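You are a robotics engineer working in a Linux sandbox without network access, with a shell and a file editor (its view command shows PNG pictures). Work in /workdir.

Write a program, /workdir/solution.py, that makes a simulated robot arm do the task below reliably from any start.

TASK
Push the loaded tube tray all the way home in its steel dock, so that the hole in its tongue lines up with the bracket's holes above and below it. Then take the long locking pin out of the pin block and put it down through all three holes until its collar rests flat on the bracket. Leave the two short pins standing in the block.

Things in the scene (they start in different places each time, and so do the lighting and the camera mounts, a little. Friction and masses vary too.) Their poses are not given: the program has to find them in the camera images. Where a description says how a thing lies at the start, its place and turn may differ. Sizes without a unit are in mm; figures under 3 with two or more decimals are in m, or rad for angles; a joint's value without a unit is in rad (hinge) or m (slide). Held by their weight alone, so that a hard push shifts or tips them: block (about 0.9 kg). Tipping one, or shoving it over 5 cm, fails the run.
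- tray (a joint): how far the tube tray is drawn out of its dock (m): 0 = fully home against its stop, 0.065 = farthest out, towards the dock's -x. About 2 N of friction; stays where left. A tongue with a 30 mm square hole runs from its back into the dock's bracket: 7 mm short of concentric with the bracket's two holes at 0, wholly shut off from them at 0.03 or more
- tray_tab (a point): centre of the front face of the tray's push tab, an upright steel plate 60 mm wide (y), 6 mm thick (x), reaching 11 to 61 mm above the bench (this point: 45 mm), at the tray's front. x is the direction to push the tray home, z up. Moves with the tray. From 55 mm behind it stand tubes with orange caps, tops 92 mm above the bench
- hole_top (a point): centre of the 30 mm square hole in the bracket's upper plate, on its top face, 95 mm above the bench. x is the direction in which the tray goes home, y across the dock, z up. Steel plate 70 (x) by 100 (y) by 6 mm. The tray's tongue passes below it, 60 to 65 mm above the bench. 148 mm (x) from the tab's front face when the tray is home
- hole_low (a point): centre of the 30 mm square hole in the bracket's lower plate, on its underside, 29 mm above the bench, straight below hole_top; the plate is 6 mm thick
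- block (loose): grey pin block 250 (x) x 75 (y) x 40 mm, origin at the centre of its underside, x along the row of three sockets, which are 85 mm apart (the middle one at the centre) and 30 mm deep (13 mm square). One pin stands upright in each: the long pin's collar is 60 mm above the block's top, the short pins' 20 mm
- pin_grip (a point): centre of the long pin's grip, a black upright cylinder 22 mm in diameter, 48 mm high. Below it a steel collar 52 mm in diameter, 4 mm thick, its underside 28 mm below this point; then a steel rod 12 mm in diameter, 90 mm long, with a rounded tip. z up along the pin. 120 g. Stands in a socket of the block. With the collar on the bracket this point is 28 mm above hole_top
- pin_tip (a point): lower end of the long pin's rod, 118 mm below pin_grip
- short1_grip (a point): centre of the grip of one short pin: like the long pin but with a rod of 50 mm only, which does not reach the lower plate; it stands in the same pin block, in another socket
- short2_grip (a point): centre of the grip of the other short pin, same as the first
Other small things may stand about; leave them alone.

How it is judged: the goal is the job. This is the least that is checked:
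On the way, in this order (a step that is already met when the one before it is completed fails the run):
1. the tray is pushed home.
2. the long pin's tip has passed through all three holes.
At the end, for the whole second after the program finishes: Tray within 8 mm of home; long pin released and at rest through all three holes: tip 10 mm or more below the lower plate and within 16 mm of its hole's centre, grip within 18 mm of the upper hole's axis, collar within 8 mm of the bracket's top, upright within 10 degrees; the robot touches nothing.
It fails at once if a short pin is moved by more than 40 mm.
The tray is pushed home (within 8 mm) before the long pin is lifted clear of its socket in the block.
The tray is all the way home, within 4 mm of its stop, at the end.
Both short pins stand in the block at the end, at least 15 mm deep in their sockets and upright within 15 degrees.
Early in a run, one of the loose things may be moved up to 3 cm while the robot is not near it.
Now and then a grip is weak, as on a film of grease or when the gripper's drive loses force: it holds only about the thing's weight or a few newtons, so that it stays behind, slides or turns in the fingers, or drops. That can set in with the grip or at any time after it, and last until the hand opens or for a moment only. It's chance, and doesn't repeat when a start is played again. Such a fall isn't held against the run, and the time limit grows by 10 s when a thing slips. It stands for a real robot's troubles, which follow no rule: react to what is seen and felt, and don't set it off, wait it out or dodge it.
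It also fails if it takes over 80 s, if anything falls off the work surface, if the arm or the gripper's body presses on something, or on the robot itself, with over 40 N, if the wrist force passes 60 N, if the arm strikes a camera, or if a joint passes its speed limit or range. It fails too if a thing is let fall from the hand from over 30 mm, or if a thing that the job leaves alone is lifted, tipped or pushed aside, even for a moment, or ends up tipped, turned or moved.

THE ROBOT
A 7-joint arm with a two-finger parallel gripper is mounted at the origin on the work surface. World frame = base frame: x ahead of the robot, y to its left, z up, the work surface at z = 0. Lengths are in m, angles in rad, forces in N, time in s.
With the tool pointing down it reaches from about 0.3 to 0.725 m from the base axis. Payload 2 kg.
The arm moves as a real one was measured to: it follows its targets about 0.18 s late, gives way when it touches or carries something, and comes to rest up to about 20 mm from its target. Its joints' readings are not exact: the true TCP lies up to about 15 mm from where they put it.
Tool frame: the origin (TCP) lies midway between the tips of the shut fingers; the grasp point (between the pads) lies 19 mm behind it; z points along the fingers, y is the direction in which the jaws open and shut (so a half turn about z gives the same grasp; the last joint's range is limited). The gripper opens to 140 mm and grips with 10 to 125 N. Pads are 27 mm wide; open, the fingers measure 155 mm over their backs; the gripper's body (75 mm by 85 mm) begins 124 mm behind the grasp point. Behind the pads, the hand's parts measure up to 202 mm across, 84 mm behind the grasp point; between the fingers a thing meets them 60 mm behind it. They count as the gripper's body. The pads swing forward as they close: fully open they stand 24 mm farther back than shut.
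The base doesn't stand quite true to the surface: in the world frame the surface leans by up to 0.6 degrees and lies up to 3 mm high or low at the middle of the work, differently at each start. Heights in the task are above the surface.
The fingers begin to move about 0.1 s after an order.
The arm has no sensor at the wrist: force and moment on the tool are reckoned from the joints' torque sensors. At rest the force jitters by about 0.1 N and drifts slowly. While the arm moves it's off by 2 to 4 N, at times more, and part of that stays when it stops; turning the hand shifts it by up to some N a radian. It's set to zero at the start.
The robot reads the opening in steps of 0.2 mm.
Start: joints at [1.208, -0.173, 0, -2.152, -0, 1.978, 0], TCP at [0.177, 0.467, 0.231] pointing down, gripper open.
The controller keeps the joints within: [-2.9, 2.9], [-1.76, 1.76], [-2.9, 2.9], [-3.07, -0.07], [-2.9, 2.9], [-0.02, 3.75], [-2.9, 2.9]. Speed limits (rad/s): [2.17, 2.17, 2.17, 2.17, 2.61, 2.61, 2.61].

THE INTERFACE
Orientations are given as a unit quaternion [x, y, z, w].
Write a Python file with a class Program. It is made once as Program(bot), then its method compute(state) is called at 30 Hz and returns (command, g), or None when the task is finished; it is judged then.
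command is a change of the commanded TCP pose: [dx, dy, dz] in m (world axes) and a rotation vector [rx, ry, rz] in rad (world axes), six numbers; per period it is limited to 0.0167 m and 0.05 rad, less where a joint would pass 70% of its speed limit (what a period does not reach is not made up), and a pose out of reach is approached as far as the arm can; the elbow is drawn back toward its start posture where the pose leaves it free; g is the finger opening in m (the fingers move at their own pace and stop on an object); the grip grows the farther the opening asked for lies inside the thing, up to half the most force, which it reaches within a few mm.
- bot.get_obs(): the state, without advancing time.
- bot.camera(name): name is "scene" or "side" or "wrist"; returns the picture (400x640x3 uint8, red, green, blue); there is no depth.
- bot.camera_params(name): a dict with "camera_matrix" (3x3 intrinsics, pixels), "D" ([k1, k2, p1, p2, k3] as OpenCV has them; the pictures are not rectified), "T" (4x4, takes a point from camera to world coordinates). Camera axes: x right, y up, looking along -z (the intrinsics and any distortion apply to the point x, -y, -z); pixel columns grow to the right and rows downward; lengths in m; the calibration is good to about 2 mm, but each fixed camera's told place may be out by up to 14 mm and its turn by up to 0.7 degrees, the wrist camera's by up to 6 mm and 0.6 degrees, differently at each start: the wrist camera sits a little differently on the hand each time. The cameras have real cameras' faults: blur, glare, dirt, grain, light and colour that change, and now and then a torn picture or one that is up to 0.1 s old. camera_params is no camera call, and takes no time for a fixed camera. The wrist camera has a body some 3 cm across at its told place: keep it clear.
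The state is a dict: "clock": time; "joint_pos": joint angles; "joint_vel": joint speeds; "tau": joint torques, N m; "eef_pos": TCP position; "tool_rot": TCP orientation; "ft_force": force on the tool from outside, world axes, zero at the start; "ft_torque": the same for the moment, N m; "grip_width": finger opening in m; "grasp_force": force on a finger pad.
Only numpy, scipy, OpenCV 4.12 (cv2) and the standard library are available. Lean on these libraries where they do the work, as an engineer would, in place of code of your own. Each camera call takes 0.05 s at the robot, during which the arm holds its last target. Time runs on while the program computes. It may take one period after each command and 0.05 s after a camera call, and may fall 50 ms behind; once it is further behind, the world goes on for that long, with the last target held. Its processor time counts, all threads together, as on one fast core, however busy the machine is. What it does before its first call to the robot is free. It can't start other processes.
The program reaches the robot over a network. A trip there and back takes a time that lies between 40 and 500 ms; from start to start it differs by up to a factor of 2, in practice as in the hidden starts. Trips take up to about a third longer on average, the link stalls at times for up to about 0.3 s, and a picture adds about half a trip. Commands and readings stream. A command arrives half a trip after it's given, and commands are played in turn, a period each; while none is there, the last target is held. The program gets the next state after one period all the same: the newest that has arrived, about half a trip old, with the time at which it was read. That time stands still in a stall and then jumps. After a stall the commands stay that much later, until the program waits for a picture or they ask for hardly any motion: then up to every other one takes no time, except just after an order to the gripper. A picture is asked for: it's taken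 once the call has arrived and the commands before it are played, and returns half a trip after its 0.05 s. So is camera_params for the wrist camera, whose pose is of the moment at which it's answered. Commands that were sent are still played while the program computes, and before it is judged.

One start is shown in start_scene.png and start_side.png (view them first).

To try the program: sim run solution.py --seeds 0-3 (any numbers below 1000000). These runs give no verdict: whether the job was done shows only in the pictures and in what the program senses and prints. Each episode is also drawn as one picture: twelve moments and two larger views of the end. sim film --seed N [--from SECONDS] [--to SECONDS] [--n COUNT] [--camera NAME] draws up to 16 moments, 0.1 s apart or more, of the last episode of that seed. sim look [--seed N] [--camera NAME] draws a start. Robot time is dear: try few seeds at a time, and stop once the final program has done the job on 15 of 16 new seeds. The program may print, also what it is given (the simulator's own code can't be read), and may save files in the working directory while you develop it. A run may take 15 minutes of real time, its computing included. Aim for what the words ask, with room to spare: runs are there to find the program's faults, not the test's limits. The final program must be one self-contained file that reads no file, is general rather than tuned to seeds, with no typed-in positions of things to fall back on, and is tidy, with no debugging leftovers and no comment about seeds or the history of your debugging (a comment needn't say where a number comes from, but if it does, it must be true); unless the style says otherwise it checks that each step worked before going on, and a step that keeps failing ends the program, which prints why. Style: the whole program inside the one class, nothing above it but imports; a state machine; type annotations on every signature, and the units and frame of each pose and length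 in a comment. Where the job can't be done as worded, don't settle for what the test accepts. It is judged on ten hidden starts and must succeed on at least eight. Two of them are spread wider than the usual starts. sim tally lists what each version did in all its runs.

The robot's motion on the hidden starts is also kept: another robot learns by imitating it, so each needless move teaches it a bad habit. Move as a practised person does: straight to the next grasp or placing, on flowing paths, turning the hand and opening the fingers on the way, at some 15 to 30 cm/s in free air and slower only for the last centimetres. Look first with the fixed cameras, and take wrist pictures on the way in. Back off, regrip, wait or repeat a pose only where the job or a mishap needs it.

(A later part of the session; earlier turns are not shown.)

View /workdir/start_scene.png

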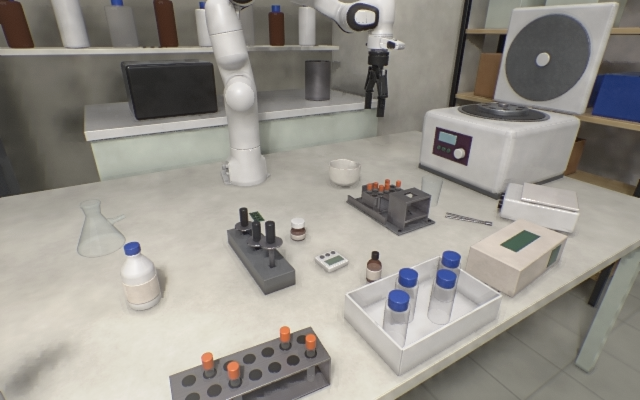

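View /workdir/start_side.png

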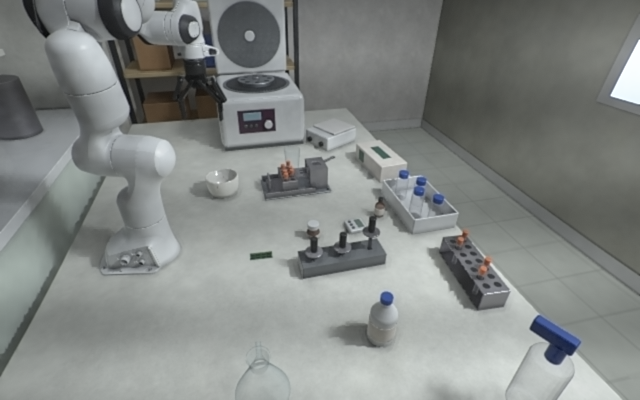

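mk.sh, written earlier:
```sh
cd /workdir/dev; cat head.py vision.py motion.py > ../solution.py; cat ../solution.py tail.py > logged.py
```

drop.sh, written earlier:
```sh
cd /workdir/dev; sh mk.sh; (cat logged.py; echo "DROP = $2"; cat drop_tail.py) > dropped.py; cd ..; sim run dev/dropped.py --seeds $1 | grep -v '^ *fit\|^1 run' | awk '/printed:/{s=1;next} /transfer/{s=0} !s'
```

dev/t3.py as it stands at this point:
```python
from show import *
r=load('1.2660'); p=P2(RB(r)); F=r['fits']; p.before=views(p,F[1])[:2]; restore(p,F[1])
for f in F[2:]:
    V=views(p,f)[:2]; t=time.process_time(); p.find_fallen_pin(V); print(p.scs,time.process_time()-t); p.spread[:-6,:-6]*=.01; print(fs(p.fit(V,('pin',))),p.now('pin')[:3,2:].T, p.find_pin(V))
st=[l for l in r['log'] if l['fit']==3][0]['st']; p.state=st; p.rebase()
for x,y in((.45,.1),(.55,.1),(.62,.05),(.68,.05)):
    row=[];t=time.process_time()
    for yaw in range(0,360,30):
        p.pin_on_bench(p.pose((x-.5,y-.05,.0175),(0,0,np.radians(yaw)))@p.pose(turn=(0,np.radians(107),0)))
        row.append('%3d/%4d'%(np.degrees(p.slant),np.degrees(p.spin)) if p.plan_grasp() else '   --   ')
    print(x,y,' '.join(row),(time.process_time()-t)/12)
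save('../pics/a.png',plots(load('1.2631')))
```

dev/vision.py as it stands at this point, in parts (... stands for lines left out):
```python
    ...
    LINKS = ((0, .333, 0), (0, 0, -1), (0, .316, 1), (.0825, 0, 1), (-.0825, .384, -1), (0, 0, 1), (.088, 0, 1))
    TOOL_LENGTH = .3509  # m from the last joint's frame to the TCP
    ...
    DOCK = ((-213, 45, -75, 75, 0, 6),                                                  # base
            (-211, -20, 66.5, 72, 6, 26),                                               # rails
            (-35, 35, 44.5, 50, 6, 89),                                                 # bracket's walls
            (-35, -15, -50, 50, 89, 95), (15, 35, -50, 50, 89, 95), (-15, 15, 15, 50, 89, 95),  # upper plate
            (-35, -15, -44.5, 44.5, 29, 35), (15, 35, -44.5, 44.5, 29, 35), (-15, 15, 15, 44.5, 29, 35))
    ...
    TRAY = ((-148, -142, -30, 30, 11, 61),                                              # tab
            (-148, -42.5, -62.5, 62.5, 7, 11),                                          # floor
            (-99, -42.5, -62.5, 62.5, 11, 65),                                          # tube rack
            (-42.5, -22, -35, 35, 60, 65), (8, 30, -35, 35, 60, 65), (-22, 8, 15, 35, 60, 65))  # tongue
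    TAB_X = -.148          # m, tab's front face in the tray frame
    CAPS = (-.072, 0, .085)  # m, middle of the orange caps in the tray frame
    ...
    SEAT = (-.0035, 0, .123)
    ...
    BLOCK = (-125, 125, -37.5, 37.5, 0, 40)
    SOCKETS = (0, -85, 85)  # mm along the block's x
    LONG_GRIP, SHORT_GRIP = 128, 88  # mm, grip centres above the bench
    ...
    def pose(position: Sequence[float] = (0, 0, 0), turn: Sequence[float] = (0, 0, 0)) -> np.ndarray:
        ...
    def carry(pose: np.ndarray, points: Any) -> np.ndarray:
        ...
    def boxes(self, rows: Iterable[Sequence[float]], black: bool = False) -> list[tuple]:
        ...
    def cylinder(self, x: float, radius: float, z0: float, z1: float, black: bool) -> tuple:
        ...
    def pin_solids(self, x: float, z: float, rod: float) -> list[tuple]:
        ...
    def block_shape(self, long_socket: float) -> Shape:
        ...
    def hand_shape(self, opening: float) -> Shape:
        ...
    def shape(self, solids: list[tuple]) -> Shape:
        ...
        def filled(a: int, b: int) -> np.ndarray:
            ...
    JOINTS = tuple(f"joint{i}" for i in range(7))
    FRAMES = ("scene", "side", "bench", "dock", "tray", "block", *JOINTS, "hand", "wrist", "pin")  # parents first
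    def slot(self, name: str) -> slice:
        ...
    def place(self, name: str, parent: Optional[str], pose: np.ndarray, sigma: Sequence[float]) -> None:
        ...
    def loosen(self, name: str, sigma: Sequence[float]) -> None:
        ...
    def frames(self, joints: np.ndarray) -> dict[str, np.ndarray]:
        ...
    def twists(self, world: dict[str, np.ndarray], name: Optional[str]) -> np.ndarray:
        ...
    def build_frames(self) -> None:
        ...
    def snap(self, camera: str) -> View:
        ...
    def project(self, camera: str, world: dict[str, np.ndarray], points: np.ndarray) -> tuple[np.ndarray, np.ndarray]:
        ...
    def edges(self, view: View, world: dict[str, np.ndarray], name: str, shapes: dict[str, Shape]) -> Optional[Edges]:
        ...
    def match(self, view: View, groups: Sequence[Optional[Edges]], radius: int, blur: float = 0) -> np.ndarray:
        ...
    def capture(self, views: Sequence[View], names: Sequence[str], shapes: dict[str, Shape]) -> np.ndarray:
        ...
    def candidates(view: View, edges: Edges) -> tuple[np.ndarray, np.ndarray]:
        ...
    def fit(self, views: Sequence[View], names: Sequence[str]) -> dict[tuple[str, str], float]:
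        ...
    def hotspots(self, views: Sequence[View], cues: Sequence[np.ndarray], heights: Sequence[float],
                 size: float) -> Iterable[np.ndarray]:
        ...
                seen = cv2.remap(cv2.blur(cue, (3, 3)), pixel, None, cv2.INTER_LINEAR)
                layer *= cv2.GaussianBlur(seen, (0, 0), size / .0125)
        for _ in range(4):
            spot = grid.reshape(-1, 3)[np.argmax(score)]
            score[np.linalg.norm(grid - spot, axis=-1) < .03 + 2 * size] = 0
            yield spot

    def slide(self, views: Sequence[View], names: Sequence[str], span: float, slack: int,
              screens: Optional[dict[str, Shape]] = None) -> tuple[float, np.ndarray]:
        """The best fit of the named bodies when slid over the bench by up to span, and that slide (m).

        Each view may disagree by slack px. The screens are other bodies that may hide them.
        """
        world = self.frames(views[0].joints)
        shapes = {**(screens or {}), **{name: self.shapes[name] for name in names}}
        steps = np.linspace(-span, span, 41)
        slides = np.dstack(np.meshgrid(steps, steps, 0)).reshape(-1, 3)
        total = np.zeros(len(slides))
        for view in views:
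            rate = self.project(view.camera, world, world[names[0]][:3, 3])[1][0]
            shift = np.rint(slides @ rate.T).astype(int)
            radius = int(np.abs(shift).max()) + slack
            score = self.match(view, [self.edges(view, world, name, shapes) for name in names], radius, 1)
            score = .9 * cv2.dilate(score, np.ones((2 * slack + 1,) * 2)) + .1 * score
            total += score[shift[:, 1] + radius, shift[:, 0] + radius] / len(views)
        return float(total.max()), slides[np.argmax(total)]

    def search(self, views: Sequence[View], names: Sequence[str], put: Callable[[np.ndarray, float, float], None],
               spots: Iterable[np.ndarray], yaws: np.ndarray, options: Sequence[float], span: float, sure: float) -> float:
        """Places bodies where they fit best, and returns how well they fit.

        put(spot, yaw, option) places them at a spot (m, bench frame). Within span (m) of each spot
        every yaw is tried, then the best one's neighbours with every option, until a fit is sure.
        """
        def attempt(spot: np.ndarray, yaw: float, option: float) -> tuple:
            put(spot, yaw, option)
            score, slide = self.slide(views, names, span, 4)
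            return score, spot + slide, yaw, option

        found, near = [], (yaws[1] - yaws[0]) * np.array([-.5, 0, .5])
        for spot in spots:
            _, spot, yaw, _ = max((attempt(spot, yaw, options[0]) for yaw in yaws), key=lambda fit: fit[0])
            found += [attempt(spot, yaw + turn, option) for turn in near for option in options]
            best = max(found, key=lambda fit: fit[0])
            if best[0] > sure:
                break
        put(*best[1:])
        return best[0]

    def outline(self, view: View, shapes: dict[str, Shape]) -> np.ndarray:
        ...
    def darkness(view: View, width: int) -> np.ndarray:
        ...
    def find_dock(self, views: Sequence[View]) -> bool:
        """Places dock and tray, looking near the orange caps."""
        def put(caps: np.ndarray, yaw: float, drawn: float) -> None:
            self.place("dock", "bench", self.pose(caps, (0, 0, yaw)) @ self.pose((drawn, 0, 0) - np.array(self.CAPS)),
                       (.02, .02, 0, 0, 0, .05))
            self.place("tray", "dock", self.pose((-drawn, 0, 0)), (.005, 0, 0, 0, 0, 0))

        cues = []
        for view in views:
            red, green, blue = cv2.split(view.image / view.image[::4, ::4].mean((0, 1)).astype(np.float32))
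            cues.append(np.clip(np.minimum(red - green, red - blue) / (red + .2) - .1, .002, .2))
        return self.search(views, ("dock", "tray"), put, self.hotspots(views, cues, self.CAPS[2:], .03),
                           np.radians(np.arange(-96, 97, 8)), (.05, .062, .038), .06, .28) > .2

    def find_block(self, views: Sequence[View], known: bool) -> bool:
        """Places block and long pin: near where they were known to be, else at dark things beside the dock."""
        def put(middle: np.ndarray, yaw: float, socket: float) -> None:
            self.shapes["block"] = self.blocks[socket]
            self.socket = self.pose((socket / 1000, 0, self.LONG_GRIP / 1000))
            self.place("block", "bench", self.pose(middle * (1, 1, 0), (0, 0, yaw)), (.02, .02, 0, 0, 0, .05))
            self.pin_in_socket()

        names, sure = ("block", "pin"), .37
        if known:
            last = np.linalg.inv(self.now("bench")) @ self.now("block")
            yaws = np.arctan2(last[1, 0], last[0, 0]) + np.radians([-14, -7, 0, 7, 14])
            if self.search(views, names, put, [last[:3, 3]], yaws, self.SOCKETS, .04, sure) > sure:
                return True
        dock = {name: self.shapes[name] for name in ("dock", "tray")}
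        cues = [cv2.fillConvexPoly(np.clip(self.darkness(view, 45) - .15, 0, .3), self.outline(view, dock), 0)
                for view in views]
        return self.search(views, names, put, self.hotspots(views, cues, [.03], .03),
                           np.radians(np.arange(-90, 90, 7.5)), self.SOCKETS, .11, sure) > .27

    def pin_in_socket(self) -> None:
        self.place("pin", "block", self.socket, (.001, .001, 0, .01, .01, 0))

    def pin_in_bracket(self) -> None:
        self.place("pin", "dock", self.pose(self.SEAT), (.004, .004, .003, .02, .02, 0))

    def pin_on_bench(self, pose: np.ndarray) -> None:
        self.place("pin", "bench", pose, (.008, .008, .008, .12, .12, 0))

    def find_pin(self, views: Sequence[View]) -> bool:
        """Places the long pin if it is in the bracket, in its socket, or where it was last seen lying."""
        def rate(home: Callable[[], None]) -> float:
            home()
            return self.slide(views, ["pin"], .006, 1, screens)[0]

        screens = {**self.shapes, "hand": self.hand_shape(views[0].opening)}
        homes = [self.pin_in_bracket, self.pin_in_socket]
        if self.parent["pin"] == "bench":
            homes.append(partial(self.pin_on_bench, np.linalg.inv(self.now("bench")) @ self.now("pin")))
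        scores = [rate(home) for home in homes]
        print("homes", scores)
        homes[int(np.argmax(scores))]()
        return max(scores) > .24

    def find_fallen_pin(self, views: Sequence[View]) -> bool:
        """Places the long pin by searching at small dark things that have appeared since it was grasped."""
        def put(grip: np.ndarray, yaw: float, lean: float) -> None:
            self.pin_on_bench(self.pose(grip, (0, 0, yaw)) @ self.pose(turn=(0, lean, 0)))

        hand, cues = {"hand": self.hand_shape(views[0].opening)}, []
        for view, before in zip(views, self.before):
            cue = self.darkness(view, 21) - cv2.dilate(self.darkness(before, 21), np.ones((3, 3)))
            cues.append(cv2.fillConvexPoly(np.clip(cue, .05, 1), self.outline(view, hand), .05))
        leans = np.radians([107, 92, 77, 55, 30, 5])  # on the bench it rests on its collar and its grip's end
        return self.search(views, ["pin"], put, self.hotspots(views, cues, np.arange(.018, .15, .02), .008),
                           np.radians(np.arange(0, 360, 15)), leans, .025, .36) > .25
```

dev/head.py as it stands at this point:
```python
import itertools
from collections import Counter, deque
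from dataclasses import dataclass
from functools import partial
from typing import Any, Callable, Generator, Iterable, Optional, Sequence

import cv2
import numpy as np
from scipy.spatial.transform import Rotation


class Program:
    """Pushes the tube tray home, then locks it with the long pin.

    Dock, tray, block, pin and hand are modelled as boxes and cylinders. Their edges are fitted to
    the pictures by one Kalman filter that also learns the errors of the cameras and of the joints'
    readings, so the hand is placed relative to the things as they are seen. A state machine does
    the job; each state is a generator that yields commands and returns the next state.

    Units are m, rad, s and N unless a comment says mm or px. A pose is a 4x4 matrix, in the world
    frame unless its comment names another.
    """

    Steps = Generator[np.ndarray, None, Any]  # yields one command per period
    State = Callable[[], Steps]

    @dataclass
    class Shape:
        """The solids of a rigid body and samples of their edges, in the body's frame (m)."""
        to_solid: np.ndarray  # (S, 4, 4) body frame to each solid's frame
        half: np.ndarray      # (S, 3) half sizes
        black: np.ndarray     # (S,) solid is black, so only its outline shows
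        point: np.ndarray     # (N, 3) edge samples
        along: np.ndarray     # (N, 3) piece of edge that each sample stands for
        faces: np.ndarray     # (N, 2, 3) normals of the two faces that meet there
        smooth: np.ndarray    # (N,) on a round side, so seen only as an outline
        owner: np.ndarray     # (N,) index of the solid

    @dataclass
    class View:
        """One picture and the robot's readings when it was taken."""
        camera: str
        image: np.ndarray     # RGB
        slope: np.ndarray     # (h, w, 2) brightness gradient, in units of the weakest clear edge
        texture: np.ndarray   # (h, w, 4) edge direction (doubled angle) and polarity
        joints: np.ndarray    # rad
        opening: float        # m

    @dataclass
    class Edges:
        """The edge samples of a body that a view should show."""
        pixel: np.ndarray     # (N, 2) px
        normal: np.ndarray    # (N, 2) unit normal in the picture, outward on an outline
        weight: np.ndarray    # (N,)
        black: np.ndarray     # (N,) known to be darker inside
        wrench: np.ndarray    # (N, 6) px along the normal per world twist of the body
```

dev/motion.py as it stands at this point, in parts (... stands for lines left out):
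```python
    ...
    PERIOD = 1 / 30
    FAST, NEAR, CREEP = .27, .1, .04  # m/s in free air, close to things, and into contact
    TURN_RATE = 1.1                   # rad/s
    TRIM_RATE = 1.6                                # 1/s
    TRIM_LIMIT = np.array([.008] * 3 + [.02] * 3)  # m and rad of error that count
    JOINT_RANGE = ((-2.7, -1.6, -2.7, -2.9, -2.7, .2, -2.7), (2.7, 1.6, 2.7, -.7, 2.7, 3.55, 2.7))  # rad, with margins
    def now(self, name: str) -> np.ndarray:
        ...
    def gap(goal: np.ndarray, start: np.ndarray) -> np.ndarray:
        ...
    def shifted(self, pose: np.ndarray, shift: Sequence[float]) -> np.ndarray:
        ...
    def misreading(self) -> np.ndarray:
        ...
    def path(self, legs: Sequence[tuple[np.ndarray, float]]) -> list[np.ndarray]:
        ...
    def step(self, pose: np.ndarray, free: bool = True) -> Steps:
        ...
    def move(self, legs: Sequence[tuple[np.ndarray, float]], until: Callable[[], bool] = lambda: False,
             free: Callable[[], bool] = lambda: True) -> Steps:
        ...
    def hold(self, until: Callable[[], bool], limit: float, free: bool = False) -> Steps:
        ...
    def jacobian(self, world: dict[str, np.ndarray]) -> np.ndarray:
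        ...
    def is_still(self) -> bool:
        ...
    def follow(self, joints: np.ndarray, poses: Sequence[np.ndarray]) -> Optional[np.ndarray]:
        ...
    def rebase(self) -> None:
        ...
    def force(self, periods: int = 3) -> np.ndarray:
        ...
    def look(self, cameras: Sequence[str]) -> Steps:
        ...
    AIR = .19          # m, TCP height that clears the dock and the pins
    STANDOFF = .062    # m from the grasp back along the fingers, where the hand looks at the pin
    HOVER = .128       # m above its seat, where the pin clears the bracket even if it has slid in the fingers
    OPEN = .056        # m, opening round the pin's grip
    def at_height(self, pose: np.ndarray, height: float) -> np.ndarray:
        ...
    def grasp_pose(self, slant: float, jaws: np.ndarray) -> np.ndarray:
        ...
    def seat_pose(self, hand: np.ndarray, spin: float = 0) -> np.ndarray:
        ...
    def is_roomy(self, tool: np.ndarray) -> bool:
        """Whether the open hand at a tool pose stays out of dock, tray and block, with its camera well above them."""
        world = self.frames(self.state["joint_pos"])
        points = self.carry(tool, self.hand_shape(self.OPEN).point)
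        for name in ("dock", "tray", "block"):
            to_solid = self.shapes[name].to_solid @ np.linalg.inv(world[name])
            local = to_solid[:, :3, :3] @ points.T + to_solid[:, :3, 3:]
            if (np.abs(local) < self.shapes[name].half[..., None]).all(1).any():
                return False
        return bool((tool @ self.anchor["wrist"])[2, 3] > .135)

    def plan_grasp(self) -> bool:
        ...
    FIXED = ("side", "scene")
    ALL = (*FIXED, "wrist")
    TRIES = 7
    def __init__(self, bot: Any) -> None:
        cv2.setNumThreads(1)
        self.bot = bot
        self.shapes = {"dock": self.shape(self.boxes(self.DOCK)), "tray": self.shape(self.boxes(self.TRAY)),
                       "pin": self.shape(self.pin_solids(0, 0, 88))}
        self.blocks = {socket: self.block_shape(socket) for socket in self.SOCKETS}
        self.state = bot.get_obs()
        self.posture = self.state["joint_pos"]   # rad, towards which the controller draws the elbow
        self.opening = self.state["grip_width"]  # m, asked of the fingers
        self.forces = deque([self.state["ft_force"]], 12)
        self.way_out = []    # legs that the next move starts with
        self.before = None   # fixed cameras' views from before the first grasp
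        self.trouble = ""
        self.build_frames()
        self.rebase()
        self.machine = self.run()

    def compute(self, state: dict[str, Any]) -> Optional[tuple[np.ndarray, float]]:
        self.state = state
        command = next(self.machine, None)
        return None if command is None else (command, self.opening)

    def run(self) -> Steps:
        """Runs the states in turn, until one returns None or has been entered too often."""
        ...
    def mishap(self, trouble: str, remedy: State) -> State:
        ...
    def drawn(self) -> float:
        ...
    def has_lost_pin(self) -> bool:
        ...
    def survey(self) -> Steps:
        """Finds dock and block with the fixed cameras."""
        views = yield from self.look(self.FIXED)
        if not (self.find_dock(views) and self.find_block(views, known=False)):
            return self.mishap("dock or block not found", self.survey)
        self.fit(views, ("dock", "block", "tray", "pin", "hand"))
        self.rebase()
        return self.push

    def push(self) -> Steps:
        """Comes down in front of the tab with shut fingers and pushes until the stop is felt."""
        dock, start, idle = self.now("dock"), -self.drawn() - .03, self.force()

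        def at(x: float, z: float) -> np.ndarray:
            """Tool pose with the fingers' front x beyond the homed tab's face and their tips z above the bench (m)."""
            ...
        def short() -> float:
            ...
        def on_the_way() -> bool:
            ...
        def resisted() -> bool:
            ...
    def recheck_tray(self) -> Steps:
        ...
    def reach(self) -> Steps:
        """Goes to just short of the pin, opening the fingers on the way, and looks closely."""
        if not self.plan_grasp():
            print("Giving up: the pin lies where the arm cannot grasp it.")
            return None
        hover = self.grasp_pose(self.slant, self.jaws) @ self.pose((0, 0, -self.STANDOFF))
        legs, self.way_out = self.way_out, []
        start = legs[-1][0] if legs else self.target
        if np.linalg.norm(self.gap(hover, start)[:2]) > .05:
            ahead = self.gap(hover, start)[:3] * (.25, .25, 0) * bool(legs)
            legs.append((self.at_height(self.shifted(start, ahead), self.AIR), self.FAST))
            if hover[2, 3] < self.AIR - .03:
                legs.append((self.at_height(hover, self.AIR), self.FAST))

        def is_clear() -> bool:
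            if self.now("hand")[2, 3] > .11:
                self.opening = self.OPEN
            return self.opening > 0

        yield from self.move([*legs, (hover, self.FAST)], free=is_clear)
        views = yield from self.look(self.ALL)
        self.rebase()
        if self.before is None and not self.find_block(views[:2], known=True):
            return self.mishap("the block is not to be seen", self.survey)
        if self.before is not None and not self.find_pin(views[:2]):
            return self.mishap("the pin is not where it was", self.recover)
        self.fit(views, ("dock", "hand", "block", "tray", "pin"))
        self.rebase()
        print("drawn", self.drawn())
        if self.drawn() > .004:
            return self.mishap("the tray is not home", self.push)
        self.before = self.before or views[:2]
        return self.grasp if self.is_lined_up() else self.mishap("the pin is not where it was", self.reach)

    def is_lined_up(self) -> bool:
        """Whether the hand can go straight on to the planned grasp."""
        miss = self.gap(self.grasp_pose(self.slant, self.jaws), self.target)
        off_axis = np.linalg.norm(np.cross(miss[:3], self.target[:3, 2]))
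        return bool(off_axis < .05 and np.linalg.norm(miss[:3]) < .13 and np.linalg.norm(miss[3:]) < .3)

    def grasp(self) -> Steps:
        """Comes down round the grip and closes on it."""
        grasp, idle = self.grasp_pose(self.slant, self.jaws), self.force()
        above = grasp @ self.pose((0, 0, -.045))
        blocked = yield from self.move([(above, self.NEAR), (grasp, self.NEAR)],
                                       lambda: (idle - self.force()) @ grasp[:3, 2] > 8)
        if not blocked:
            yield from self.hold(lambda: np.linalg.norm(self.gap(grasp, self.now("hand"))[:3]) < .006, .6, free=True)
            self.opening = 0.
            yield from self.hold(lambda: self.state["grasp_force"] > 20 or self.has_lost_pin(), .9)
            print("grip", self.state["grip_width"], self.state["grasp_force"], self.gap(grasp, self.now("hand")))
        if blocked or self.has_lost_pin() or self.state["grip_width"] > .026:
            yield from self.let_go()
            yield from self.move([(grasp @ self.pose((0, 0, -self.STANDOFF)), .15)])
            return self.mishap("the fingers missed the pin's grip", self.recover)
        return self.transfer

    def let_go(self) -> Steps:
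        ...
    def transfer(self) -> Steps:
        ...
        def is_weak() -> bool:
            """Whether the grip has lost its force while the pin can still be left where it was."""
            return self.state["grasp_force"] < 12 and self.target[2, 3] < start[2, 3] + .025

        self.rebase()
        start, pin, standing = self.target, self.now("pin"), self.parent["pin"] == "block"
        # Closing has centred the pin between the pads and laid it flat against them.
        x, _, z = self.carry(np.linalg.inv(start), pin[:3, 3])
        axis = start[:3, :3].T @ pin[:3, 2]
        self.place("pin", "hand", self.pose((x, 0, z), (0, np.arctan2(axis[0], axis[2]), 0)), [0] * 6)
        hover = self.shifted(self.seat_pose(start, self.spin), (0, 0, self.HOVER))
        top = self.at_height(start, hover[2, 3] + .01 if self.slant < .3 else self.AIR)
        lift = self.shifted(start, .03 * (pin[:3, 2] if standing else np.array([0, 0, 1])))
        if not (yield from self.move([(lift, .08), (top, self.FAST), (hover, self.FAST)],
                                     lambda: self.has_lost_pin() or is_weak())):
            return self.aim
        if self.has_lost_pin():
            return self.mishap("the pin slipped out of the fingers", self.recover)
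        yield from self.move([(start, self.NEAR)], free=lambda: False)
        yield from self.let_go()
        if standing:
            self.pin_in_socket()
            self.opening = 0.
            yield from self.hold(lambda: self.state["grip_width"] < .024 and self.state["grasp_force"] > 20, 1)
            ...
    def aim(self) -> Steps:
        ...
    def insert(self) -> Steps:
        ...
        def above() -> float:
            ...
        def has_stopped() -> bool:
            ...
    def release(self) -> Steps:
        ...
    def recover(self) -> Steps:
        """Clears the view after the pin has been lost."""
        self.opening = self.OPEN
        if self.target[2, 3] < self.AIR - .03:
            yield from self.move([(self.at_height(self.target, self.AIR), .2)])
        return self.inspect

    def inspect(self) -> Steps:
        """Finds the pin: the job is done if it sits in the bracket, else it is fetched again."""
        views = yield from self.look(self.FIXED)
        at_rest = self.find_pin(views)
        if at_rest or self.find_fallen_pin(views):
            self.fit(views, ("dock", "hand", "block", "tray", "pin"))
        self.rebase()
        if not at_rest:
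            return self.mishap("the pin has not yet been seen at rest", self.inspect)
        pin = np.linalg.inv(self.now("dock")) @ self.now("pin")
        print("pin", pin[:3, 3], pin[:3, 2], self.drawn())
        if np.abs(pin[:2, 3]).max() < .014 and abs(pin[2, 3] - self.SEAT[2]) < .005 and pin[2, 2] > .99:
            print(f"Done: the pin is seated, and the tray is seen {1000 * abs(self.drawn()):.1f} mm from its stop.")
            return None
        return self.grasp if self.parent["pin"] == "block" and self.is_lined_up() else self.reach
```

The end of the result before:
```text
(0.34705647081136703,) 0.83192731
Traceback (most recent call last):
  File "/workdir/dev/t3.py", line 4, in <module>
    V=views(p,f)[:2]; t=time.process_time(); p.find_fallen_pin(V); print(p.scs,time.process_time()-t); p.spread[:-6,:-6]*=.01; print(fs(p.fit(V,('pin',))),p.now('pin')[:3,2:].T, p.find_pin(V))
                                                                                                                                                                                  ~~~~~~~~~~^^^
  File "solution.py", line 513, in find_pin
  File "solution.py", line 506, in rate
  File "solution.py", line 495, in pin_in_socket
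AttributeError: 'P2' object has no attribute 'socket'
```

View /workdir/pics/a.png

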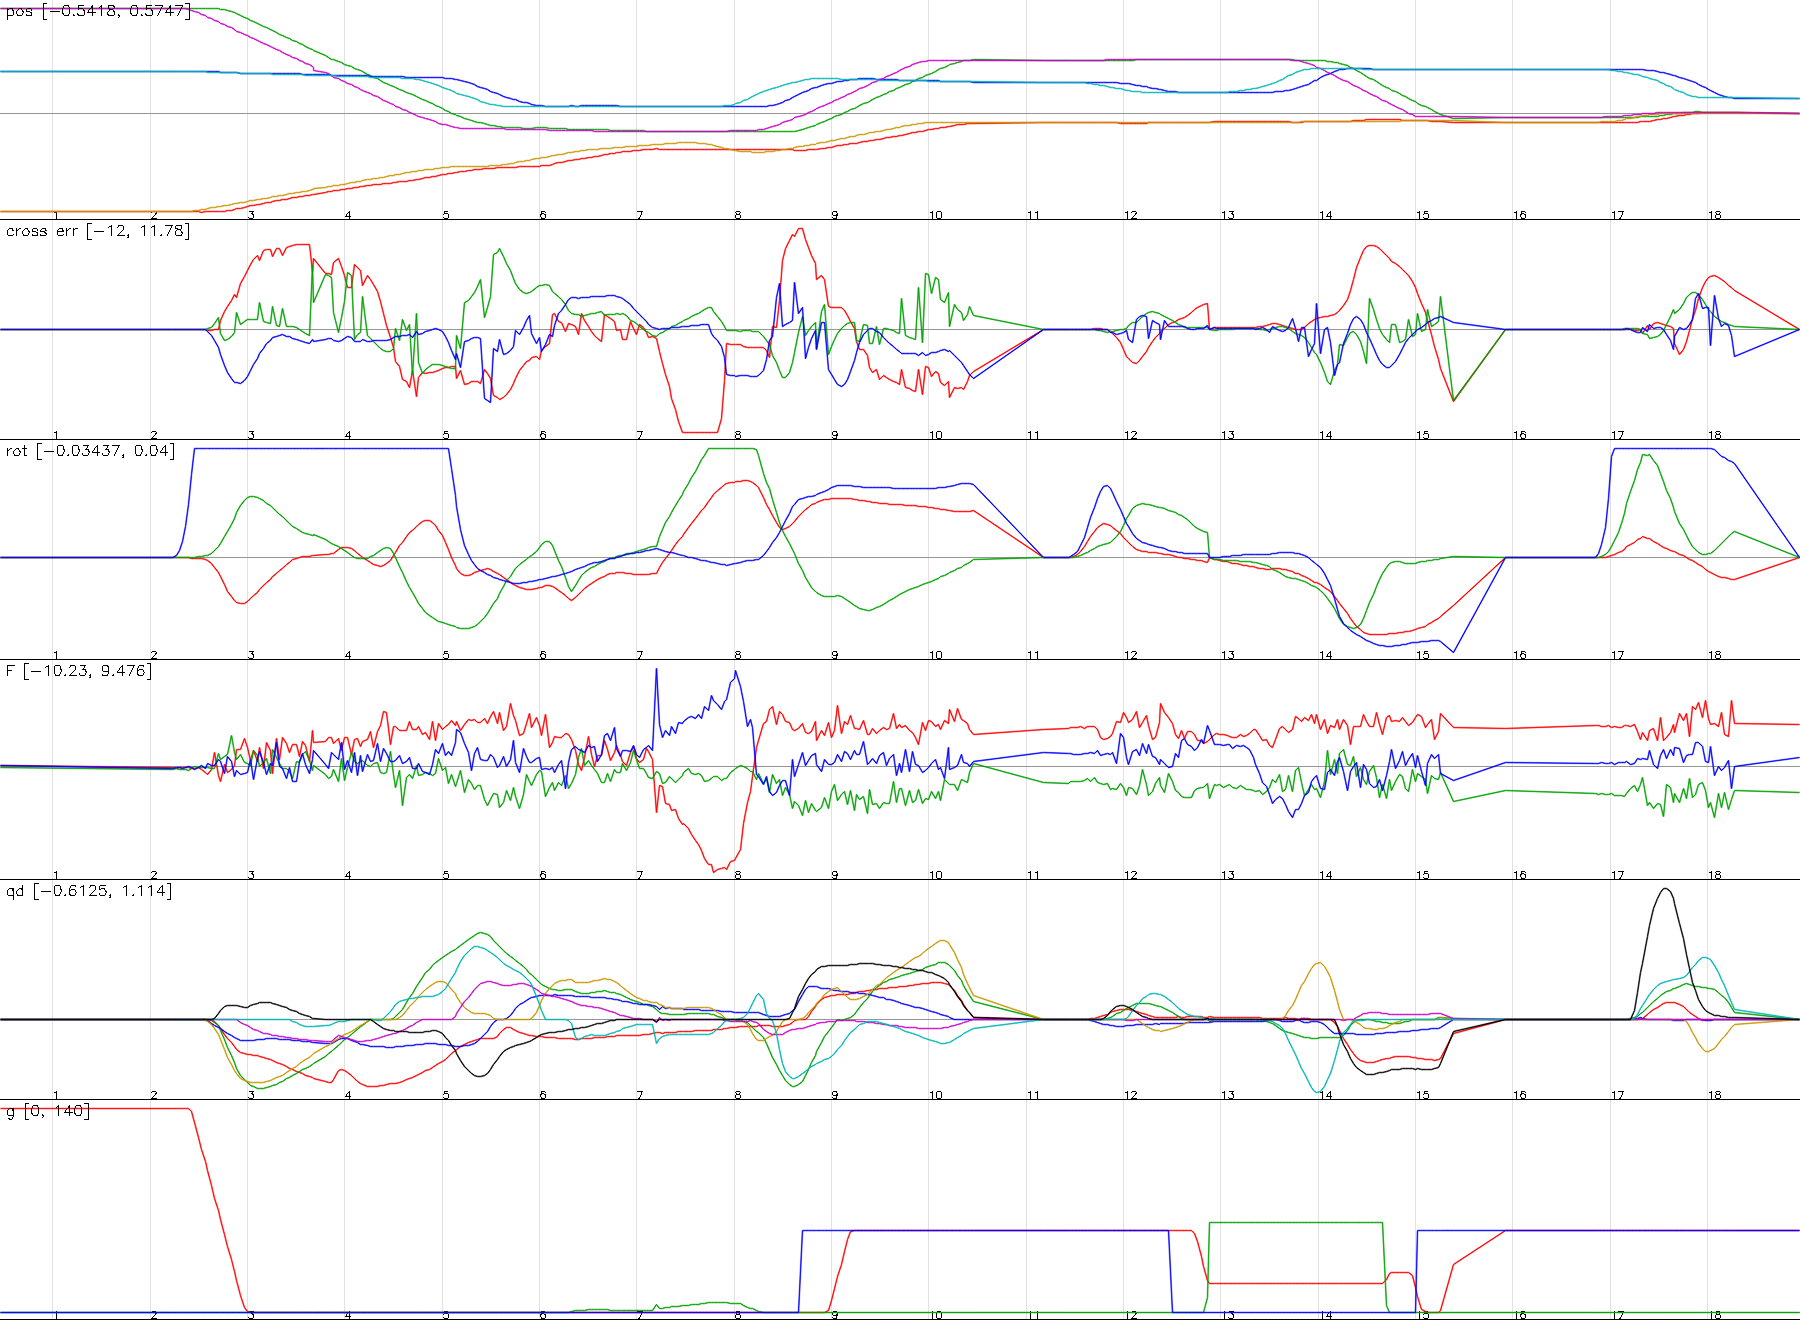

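```bash
cd /workdir/dev; sed -i "s/restore(p,F\[1\])$/restore(p,F[1]); p.socket=p.anchor['pin']/" t3.py; export OMP_NUM_THREADS=1 OPENBLAS_NUM_THREADS=1; python3 t3.py
```

View /workdir/pics/a.png

```text
(0.34705647081136703,) 0.803288148
homes [0.13037174567580223, 0.011814188212156296, 0.3913270831108093]
si.pi=0.11 sc.pi=0.52 [[ 0.7282 -0.6853  0.0043]
 [ 0.6878 -0.0971  0.0132]] True
(0.34705647081136703, 0.2575050964951515) 0.8012288080000001
homes [0.10571053996682167, 0.010976382996886969, 0.26914406567811966]
si.pi=0.29 sc.pi=0.18 [[-0.8791  0.3943 -0.2677]
 [ 0.7153 -0.1515  0.0544]] True
0.45 0.1  65/  11  64/ -18  74/ -18  74/ -48  74/ -78  86/-138    --       --     75/  71  75/  41  75/  11  65/  41 0.048448292000000004
0.55 0.1    --     74/  11  74/ -18  74/ -48  74/ -78  74/-198  86/ 191  75/ 101  75/  71  75/  41  75/  11    --    0.05205791083333333
0.62 0.05    --     86/  11  74/ -18  74/ -48  74/-108  74/-138  74/ 191  75/ 101  75/  71  75/  41  75/  11    --    0.045033894833333345
0.68 0.05    --       --     86/ -48  74/ -78  74/-108  74/-138  74/ 191  75/ 101  75/  71  75/  41  87/  11    --    0.03007839816666665
```

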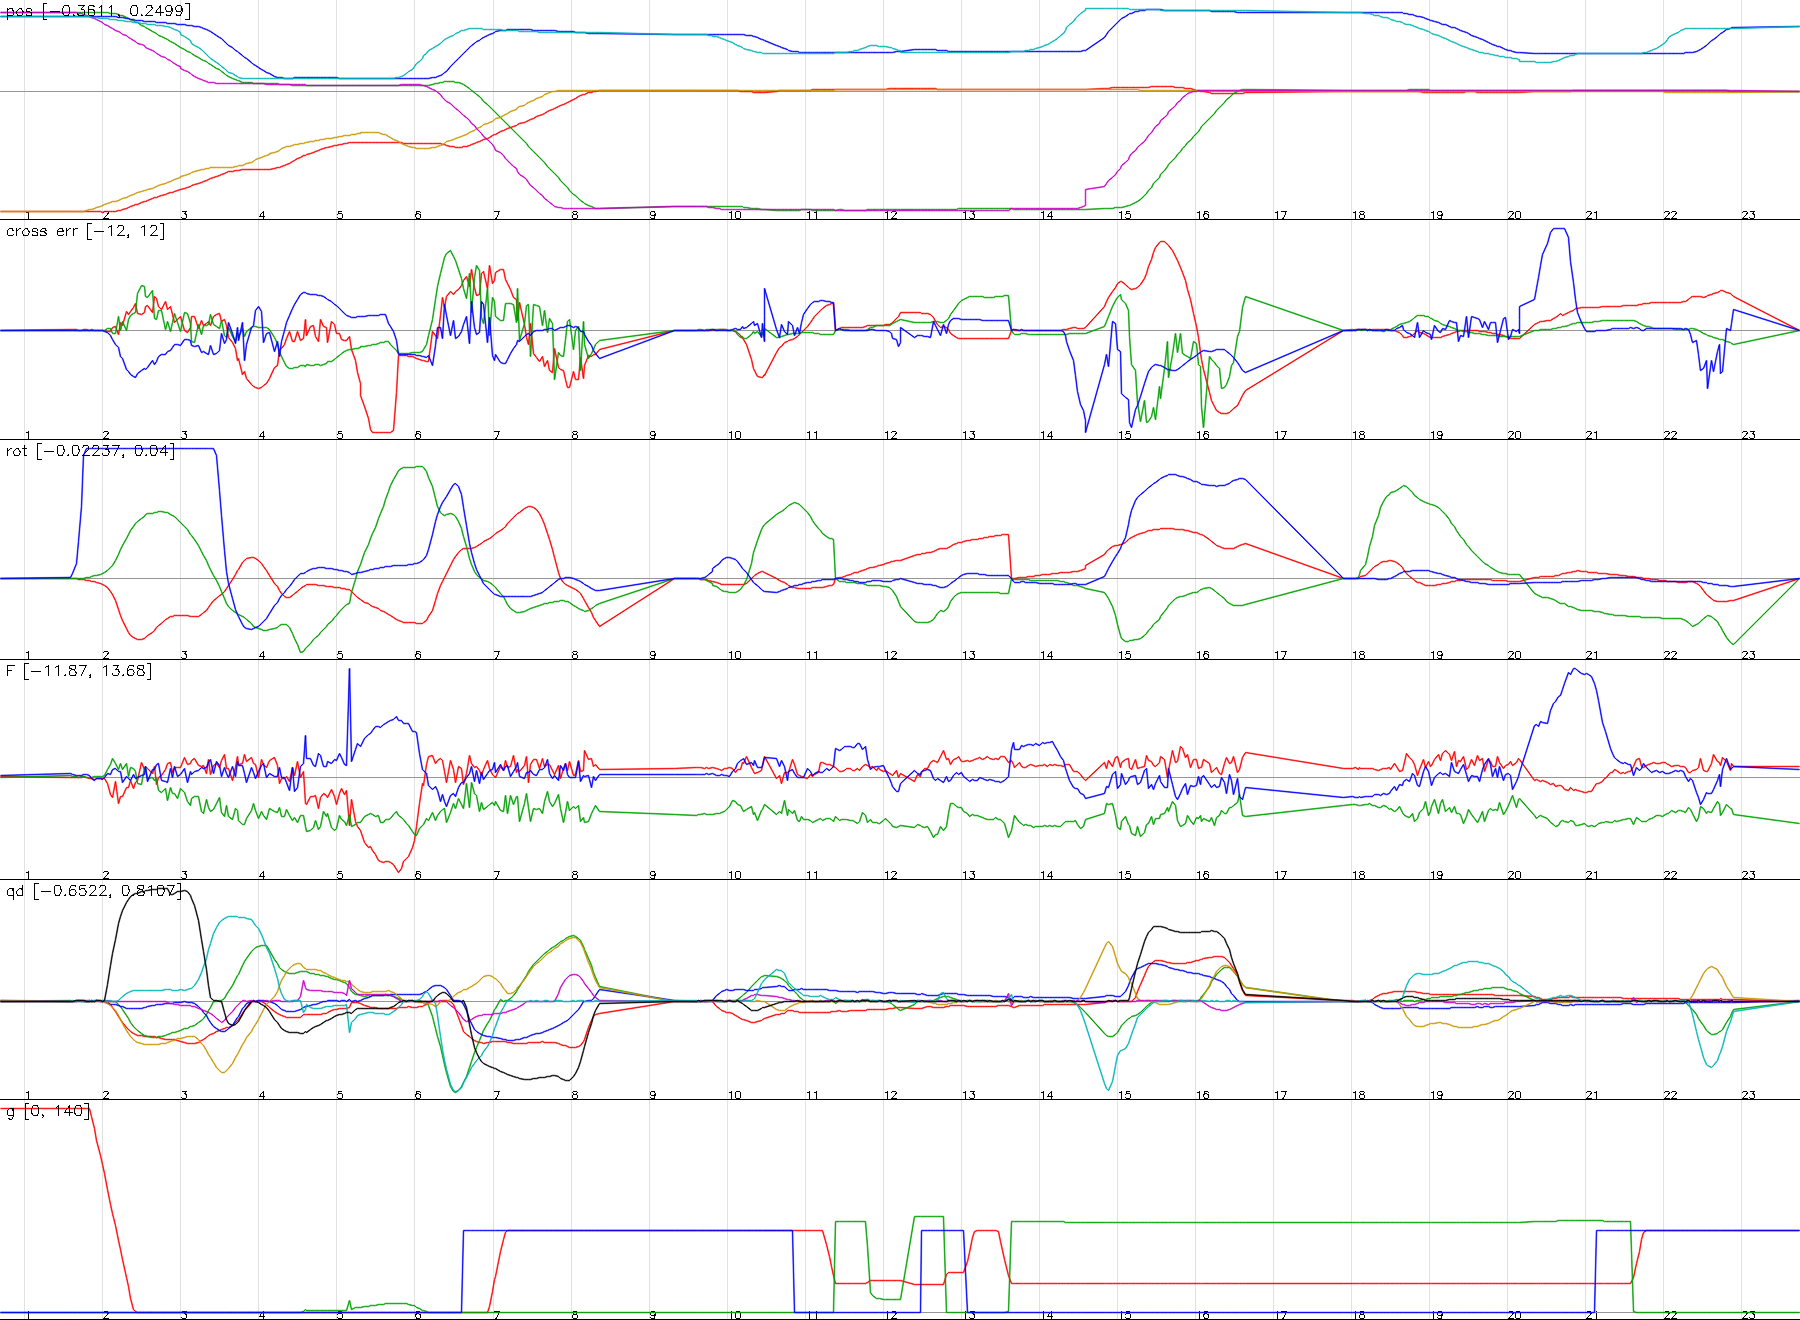

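```bash
cd /workdir/dev; python3 - <<'E'
s=open('vision.py').read()
i=s.index("    def pin_on_bench(")
s=s[:i]+'''    def find_pin(self, views: Sequence[View]) -> bool:
        """Places the long pin when it is not in the hand: in the bracket, in its socket, or fallen."""
        def rate(home: Callable[[], None]) -> float:
            home()
            return self.slide(views, ["pin"], (.006, .006, 0), 1, screens)[0]

        screens = {**self.shapes, "hand": self.hand_shape(views[0].opening)}
        scores = {home: rate(home) for home in (self.pin_in_bracket, self.pin_in_socket)}
        print("homes", list(scores.values()))
        home = max(scores, key=scores.get)
        if scores[home] < .28 and self.find_fallen_pin(views) > max(.17, scores[home]):
            return True
        home()
        return scores[home] > .2

    def find_fallen_pin(self, views: Sequence[View]) -> float:
        """Places the long pin among the edges that are new since it was grasped; returns how well it fits."""
        def put(grip: np.ndarray, yaw: float, lean: float) -> None:
            self.place("pin", "bench", self.pose(grip, (0, 0, yaw)) @ self.pose(turn=(0, lean, 0)),
                       (.006, .006, .006, .1, .1, 0))

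        hand, cues, news = {"hand": self.hand_shape(views[0].opening)}, [], []
        for view, before in zip(views, self.before):
            old = cv2.dilate(np.linalg.norm(before.slope, axis=2), np.ones((2, 2)))
            change = np.clip(np.linalg.norm(view.slope - before.slope, axis=2) / (old + 1) - .5, 0, 1)
            cv2.fillConvexPoly(change, self.outline(view, hand), 0)
            news.append(replace(view, texture=view.texture * change[..., None]))
            cues.append(change * np.clip(cv2.dilate(self.darkness(view, 21), np.ones((5, 5))), 0, 1) + .01)
        yaws = np.radians(np.arange(0, 360, 12))
        lying = self.search(news, ["pin"], put, self.hotspots(views, cues, [self.LYING_HEIGHT], .02),
                            yaws, [self.LYING_LEAN], (.07, .07, 0), .3)
        if lying > .24:
            return lying
        return self.search(news, ["pin"], put, self.hotspots(views, cues, np.arange(.035, .2, .035), .015),
                           yaws, np.radians([70, 107, 90, 50, 30, 10]), (.05, .05, .03), .3)

'''
s=s.replace("span: float, slack: int","span: Sequence[float], slack: int").replace("span: float, sure","span: Sequence[float], sure")
s=s.replace("""        steps = np.linspace(-span, span, 41)
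        slides = np.dstack(np.meshgrid(steps, steps, 0)).reshape(-1, 3)
""","""        steps = [np.linspace(-reach, reach, 1 + 2 * round(reach / .003)) for reach in span]
        slides = np.stack(np.meshgrid(*steps), -1).reshape(-1, 3)
""").replace("slid over the bench by up to span, and that slide (m).","slid by up to span (m, world axes), and that slide.")
s=s.replace(".062, .038), .06, .28)",".062, .038), (.06, .06, 0), .28)").replace("self.SOCKETS, .04, sure","self.SOCKETS, (.04, .04, 0), sure").replace("self.SOCKETS, .11, sure","self.SOCKETS, (.11, .11, 0), sure")
s=s.replace("its tip.\n","""its tip.
    # Fallen on the bench, it rests on its collar and its grip's end.
    LYING_HEIGHT, LYING_LEAN = .0175, 1.87  # m of its origin above the bench, rad from upright
""")
open('vision.py','w').write(s)
s=open('head.py').read()
s=s.replace("from functools import partial\n","").replace("import dataclass","import dataclass, replace")
open('head.py','w').write(s)
s=open('motion.py').read()
s=s.replace("[2, 3] > .135)","[2, 3] > .105)").replace("with its camera well above them","with its camera above them")
s=s.replace('''        if self.before is not None and not self.find_pin(views[:2]):
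            return self.mishap("the pin is not where it was", self.recover)
        self.fit(views, ("dock", "hand", "block", "tray", "pin"))
        self.rebase()
''','''        if self.parent["pin"] == "bench":
            self.loosen("pin", (.006, .006, .006, .1, .1, 0))
        support = self.fit(views, ("dock", "hand", "block", "tray", "pin"))
        self.rebase()
''').replace('''        return self.grasp if self.is_lined_up() else self.mishap("the pin is not where it was", self.reach)''','''        if max(support.get((camera, "pin"), 0) for camera in self.ALL) < .28:
            return self.mishap("the pin is not where it was", self.recover)
        return self.grasp if self.is_lined_up() else self.reach''')
s=s.replace('''        at_rest = self.find_pin(views)
        if at_rest or self.find_fallen_pin(views):
            self.fit(views, ("dock", "hand", "block", "tray", "pin"))
        self.rebase()
        if not at_rest:
            return self.mishap("the pin has not yet been seen at rest", self.inspect)
''','''        self.rebase()
        last = self.now("pin")
        if not self.find_pin(views):
            return self.mishap("the long pin is not to be seen", self.inspect)
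        self.fit(views, ("dock", "hand", "block", "tray", "pin"))
        self.rebase()
        moved = np.linalg.norm(self.carry(last - self.now("pin"), (0, 0, -.06)))  # m, at the rod's middle
        if self.parent["pin"] == "bench" and moved > .012:
            return self.mishap("the pin has fallen and may still be rolling", self.inspect)
''')
s=s.replace('''        if self.target[2, 3] < self.AIR - .03:
            yield from self.move([(self.at_height(self.target, self.AIR), .2)])
        return self.inspect''','''        if self.target[2, 3] < self.AIR:
            yield from self.move([(self.at_height(self.target, self.AIR + .04), self.FAST)])
        return self.inspect''').replace("np.linalg.norm(miss[:3]) < .13","np.linalg.norm(miss[:3]) < .16")
s=s.replace('''self.state["grasp_force"] > 20 or''','''self.state["grasp_force"] > 40 or''').replace('''self.state["grasp_force"] < 12 and''','''self.state["grasp_force"] < 25 and''').replace('''self.state["grasp_force"] > 20, 1)''','''self.state["grasp_force"] > 40, 1)''')
open('motion.py','w').write(s)
E
sh mk.sh; sed -i "s/, p.find_pin(V))/)/" t3.py; export OMP_NUM_THREADS=1 OPENBLAS_NUM_THREADS=1; python3 t3.py; (sh drop.sh 7 1.7; sh drop.sh 8 1.1)
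```

```text
(0.23364809155464172, 0.30907584726810455) 1.2946314589999999
si.pi=0.17 sc.pi=0.44 [[ 0.7404 -0.6706  0.0461]
 [ 0.7261 -0.1203  0.0439]]
(0.23364809155464172, 0.30907584726810455, 0.1796044558286667, 0.25947923958301544) 2.2217702459999997
si.pi=0.39 sc.pi=0.49 [[ 0.7608  0.5921  0.2658]
 [ 0.6902 -0.0635  0.0314]]
seed 7: ran (56.38 s, 4.17 s of it while the program computed)
  peaks (forces smoothed over 0.04 s; joint_speed as a share of its limit): {'wrist_N': 20.38, 'joint_speed': 0.36}
    12.96 transfer
    15.4 s: the pin slipped out of the fingers
    15.43 recover
    15.43 inspect
    homes [0.09528601821511984, 0.028217341750860214]
       search ['pin'] 0.44
    16.8 s: the pin has fallen and may still be rolling
    16.83 inspect
    homes [0.09443293511867523, 0.02855934388935566]
       search ['pin'] 0.43
    pin [-0.0982  0.103   0.0165] [ 0.295  -0.9066 -0.3019] -0.001063825129900664
    17.66 reach
    drawn -0.0009948580989755929
    21.16 grasp
    22.8 s: the fingers missed the pin's grip
    22.80 recover
    23.87 inspect
    homes [0.10129483602941036, 0.03374472260475159]
       search ['pin'] 0.44
    pin [-0.0987  0.1029  0.0165] [ 0.2893 -0.9031 -0.3173] -0.0009685374259883472
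    24.60 reach
    drawn -0.000943746496080311
    26.97 grasp
    28.9 s: the fingers missed the pin's grip
    28.90 recover
    29.96 inspect
    homes [0.09534826967865229, 0.028279836289584637]
       search ['pin'] 0.44
    pin [-0.0986  0.103   0.0166] [ 0.2846 -0.9029 -0.3221] -0.0009253806557704136
    30.69 reach
    drawn -0.000935238783470238
    33.04 grasp
    35.0 s: the fingers missed the pin's grip
    34.98 recover
    36.05 inspect
    homes [0.0961476443335414, 0.036679696291685104]
       search ['pin'] 0.44
    pin [-0.0986  0.1031  0.0164] [ 0.2815 -0.9075 -0.3118] -0.0009224763970143712
    36.77 reach
    drawn -0.0009242929315980142
    39.10 grasp
    41.0 s: the fingers missed the pin's grip
    41.05 recover
    42.12 inspect
    homes [0.09637810662388802, 0.028873655013740063]
       search ['pin'] 0.45
    pin [-0.0986  0.1031  0.0164] [ 0.2798 -0.9081 -0.3116] -0.0009254505681710601
    42.85 reach
    drawn -0.0009359587465709307
    45.61 grasp
    47.5 s: the fingers missed the pin's grip
    47.54 recover
    48.62 inspect
    homes [0.09851485025137663, 0.029909356497228146]
       search ['pin'] 0.44
    pin [-0.0986  0.1032  0.0164] [ 0.2787 -0.9097 -0.3079] -0.0009410321179137426
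    49.42 reach
    drawn -0.0009538037035710101
    51.83 grasp
    53.8 s: the fingers missed the pin's grip
    53.77 recover
    Giving up: step 'inspect' keeps failing. Last trouble: the fingers missed the pin's grip.
    tag 1.2456
seed 7 drawn, picture: /workdir/pics/film_36_7.png
seed 8: ran (62.26 s, 6.12 s of it while the program computed)
  peaks (forces smoothed over 0.04 s; joint_speed as a share of its limit): {'wrist_N': 18.56, 'joint_speed': 0.3}
    11.83 transfer
    13.7 s: the pin slipped out of the fingers
    13.67 recover
    13.67 inspect
    homes [0.06329760327935219, 0.19597841054201126]
       search ['pin'] 0.29
    15.0 s: the pin has fallen and may still be rolling
    14.97 inspect
    homes [0.06144840084016323, 0.19895893707871437]
       search ['pin'] 0.28
    pin [-0.1296 -0.1843  0.0164] [ 0.2022  0.9435 -0.2627] -5.8386225709528006e-05
    16.33 reach
    drawn 3.996205557887933e-05
    20.60 grasp
    grip 0.012802000000000001 1.9027888029813766 [ 0.001  -0.003  -0.0036  0.0006 -0.0038 -0.0009]
    23.5 s: the fingers missed the pin's grip
    23.48 recover
    24.55 inspect
    homes [0.05341733805835247, 0.17680034041404724]
       search ['pin'] 0.29
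    pin [-0.1217 -0.1902  0.0178] [ 0.411   0.883  -0.2265] 7.791561582204398e-05
    25.20 reach
    drawn 5.927963107998924e-05
    28.12 grasp
    grip 0.007785 62.577238976955414 [-0.0001 -0.0039 -0.0013 -0.0063 -0.0082  0.0074]
    31.0 s: the fingers missed the pin's grip
    31.02 recover
    32.08 inspect
    homes [0.04685710556805134, 0.1945960856974125]
       search ['pin'] 0.33
    pin [-0.1204 -0.1906  0.0168] [ 0.4523  0.8322 -0.3206] 7.944601980180988e-05
    32.74 reach
    drawn 2.4366958478516665e-05
    35.34 grasp
    grip 0.012802000000000001 2.8452433459460735 [ 0.0005 -0.0022 -0.004   0.003  -0.005   0.0013]
    38.2 s: the fingers missed the pin's grip
    38.24 recover
    39.30 inspect
    homes [0.05053510330617428, 0.19757387787103653]
       search ['pin'] 0.32
    pin [-0.1223 -0.1898  0.0167] [ 0.4421  0.8379 -0.3201] 4.5508416440021016e-05
    40.12 reach
    drawn 1.4843715838708249e-05
    42.39 grasp
    grip 0.008131 62.61374495923519 [ 0.0037 -0.0035  0.0005 -0.0143 -0.0071  0.0103]
    45.3 s: the fingers missed the pin's grip
    45.31 recover
    46.38 inspect
    homes [0.05661191791296005, 0.19440145045518875]
       search ['pin'] 0.32
    pin [-0.1275 -0.1859  0.0169] [ 0.4177  0.8545 -0.3086] 3.7506753974958507e-05
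    47.04 reach
    drawn 3.6987212305605865e-05
    49.33 grasp
    grip 0.012802000000000001 2.0183027163147926 [ 0.0013 -0.0012 -0.0012 -0.0005 -0.0045  0.0018]
    52.2 s: the fingers missed the pin's grip
    52.19 recover
    53.26 inspect
    homes [0.05819491297006607, 0.19708339869976044]
       search ['pin'] 0.31
    pin [-0.129  -0.1838  0.0163] [ 0.4179  0.8567 -0.3024] 5.3941542252466945e-05
    53.92 reach
    drawn 2.6764109927190916e-05
    56.21 grasp
    grip 0.012802000000000001 1.8242101091891527 [ 0.0025 -0.0032 -0.0013 -0.0082 -0.0076  0.0064]
    59.6 s: the fingers missed the pin's grip
    59.61 recover
    Giving up: step 'inspect' keeps failing. Last trouble: the fingers missed the pin's grip.
    tag 1.2954
seed 8 drawn, picture: /workdir/pics/film_37_8.png
Traceback (most recent call last):
  File "/workdir/dev/t3.py", line 9, in <module>
    p.pin_on_bench(p.pose((x-.5,y-.05,.0175),(0,0,np.radians(yaw)))@p.pose(turn=(0,np.radians(107),0)))
    ^^^^^^^^^^^^^^
AttributeError: 'P2' object has no attribute 'pin_on_bench'
```

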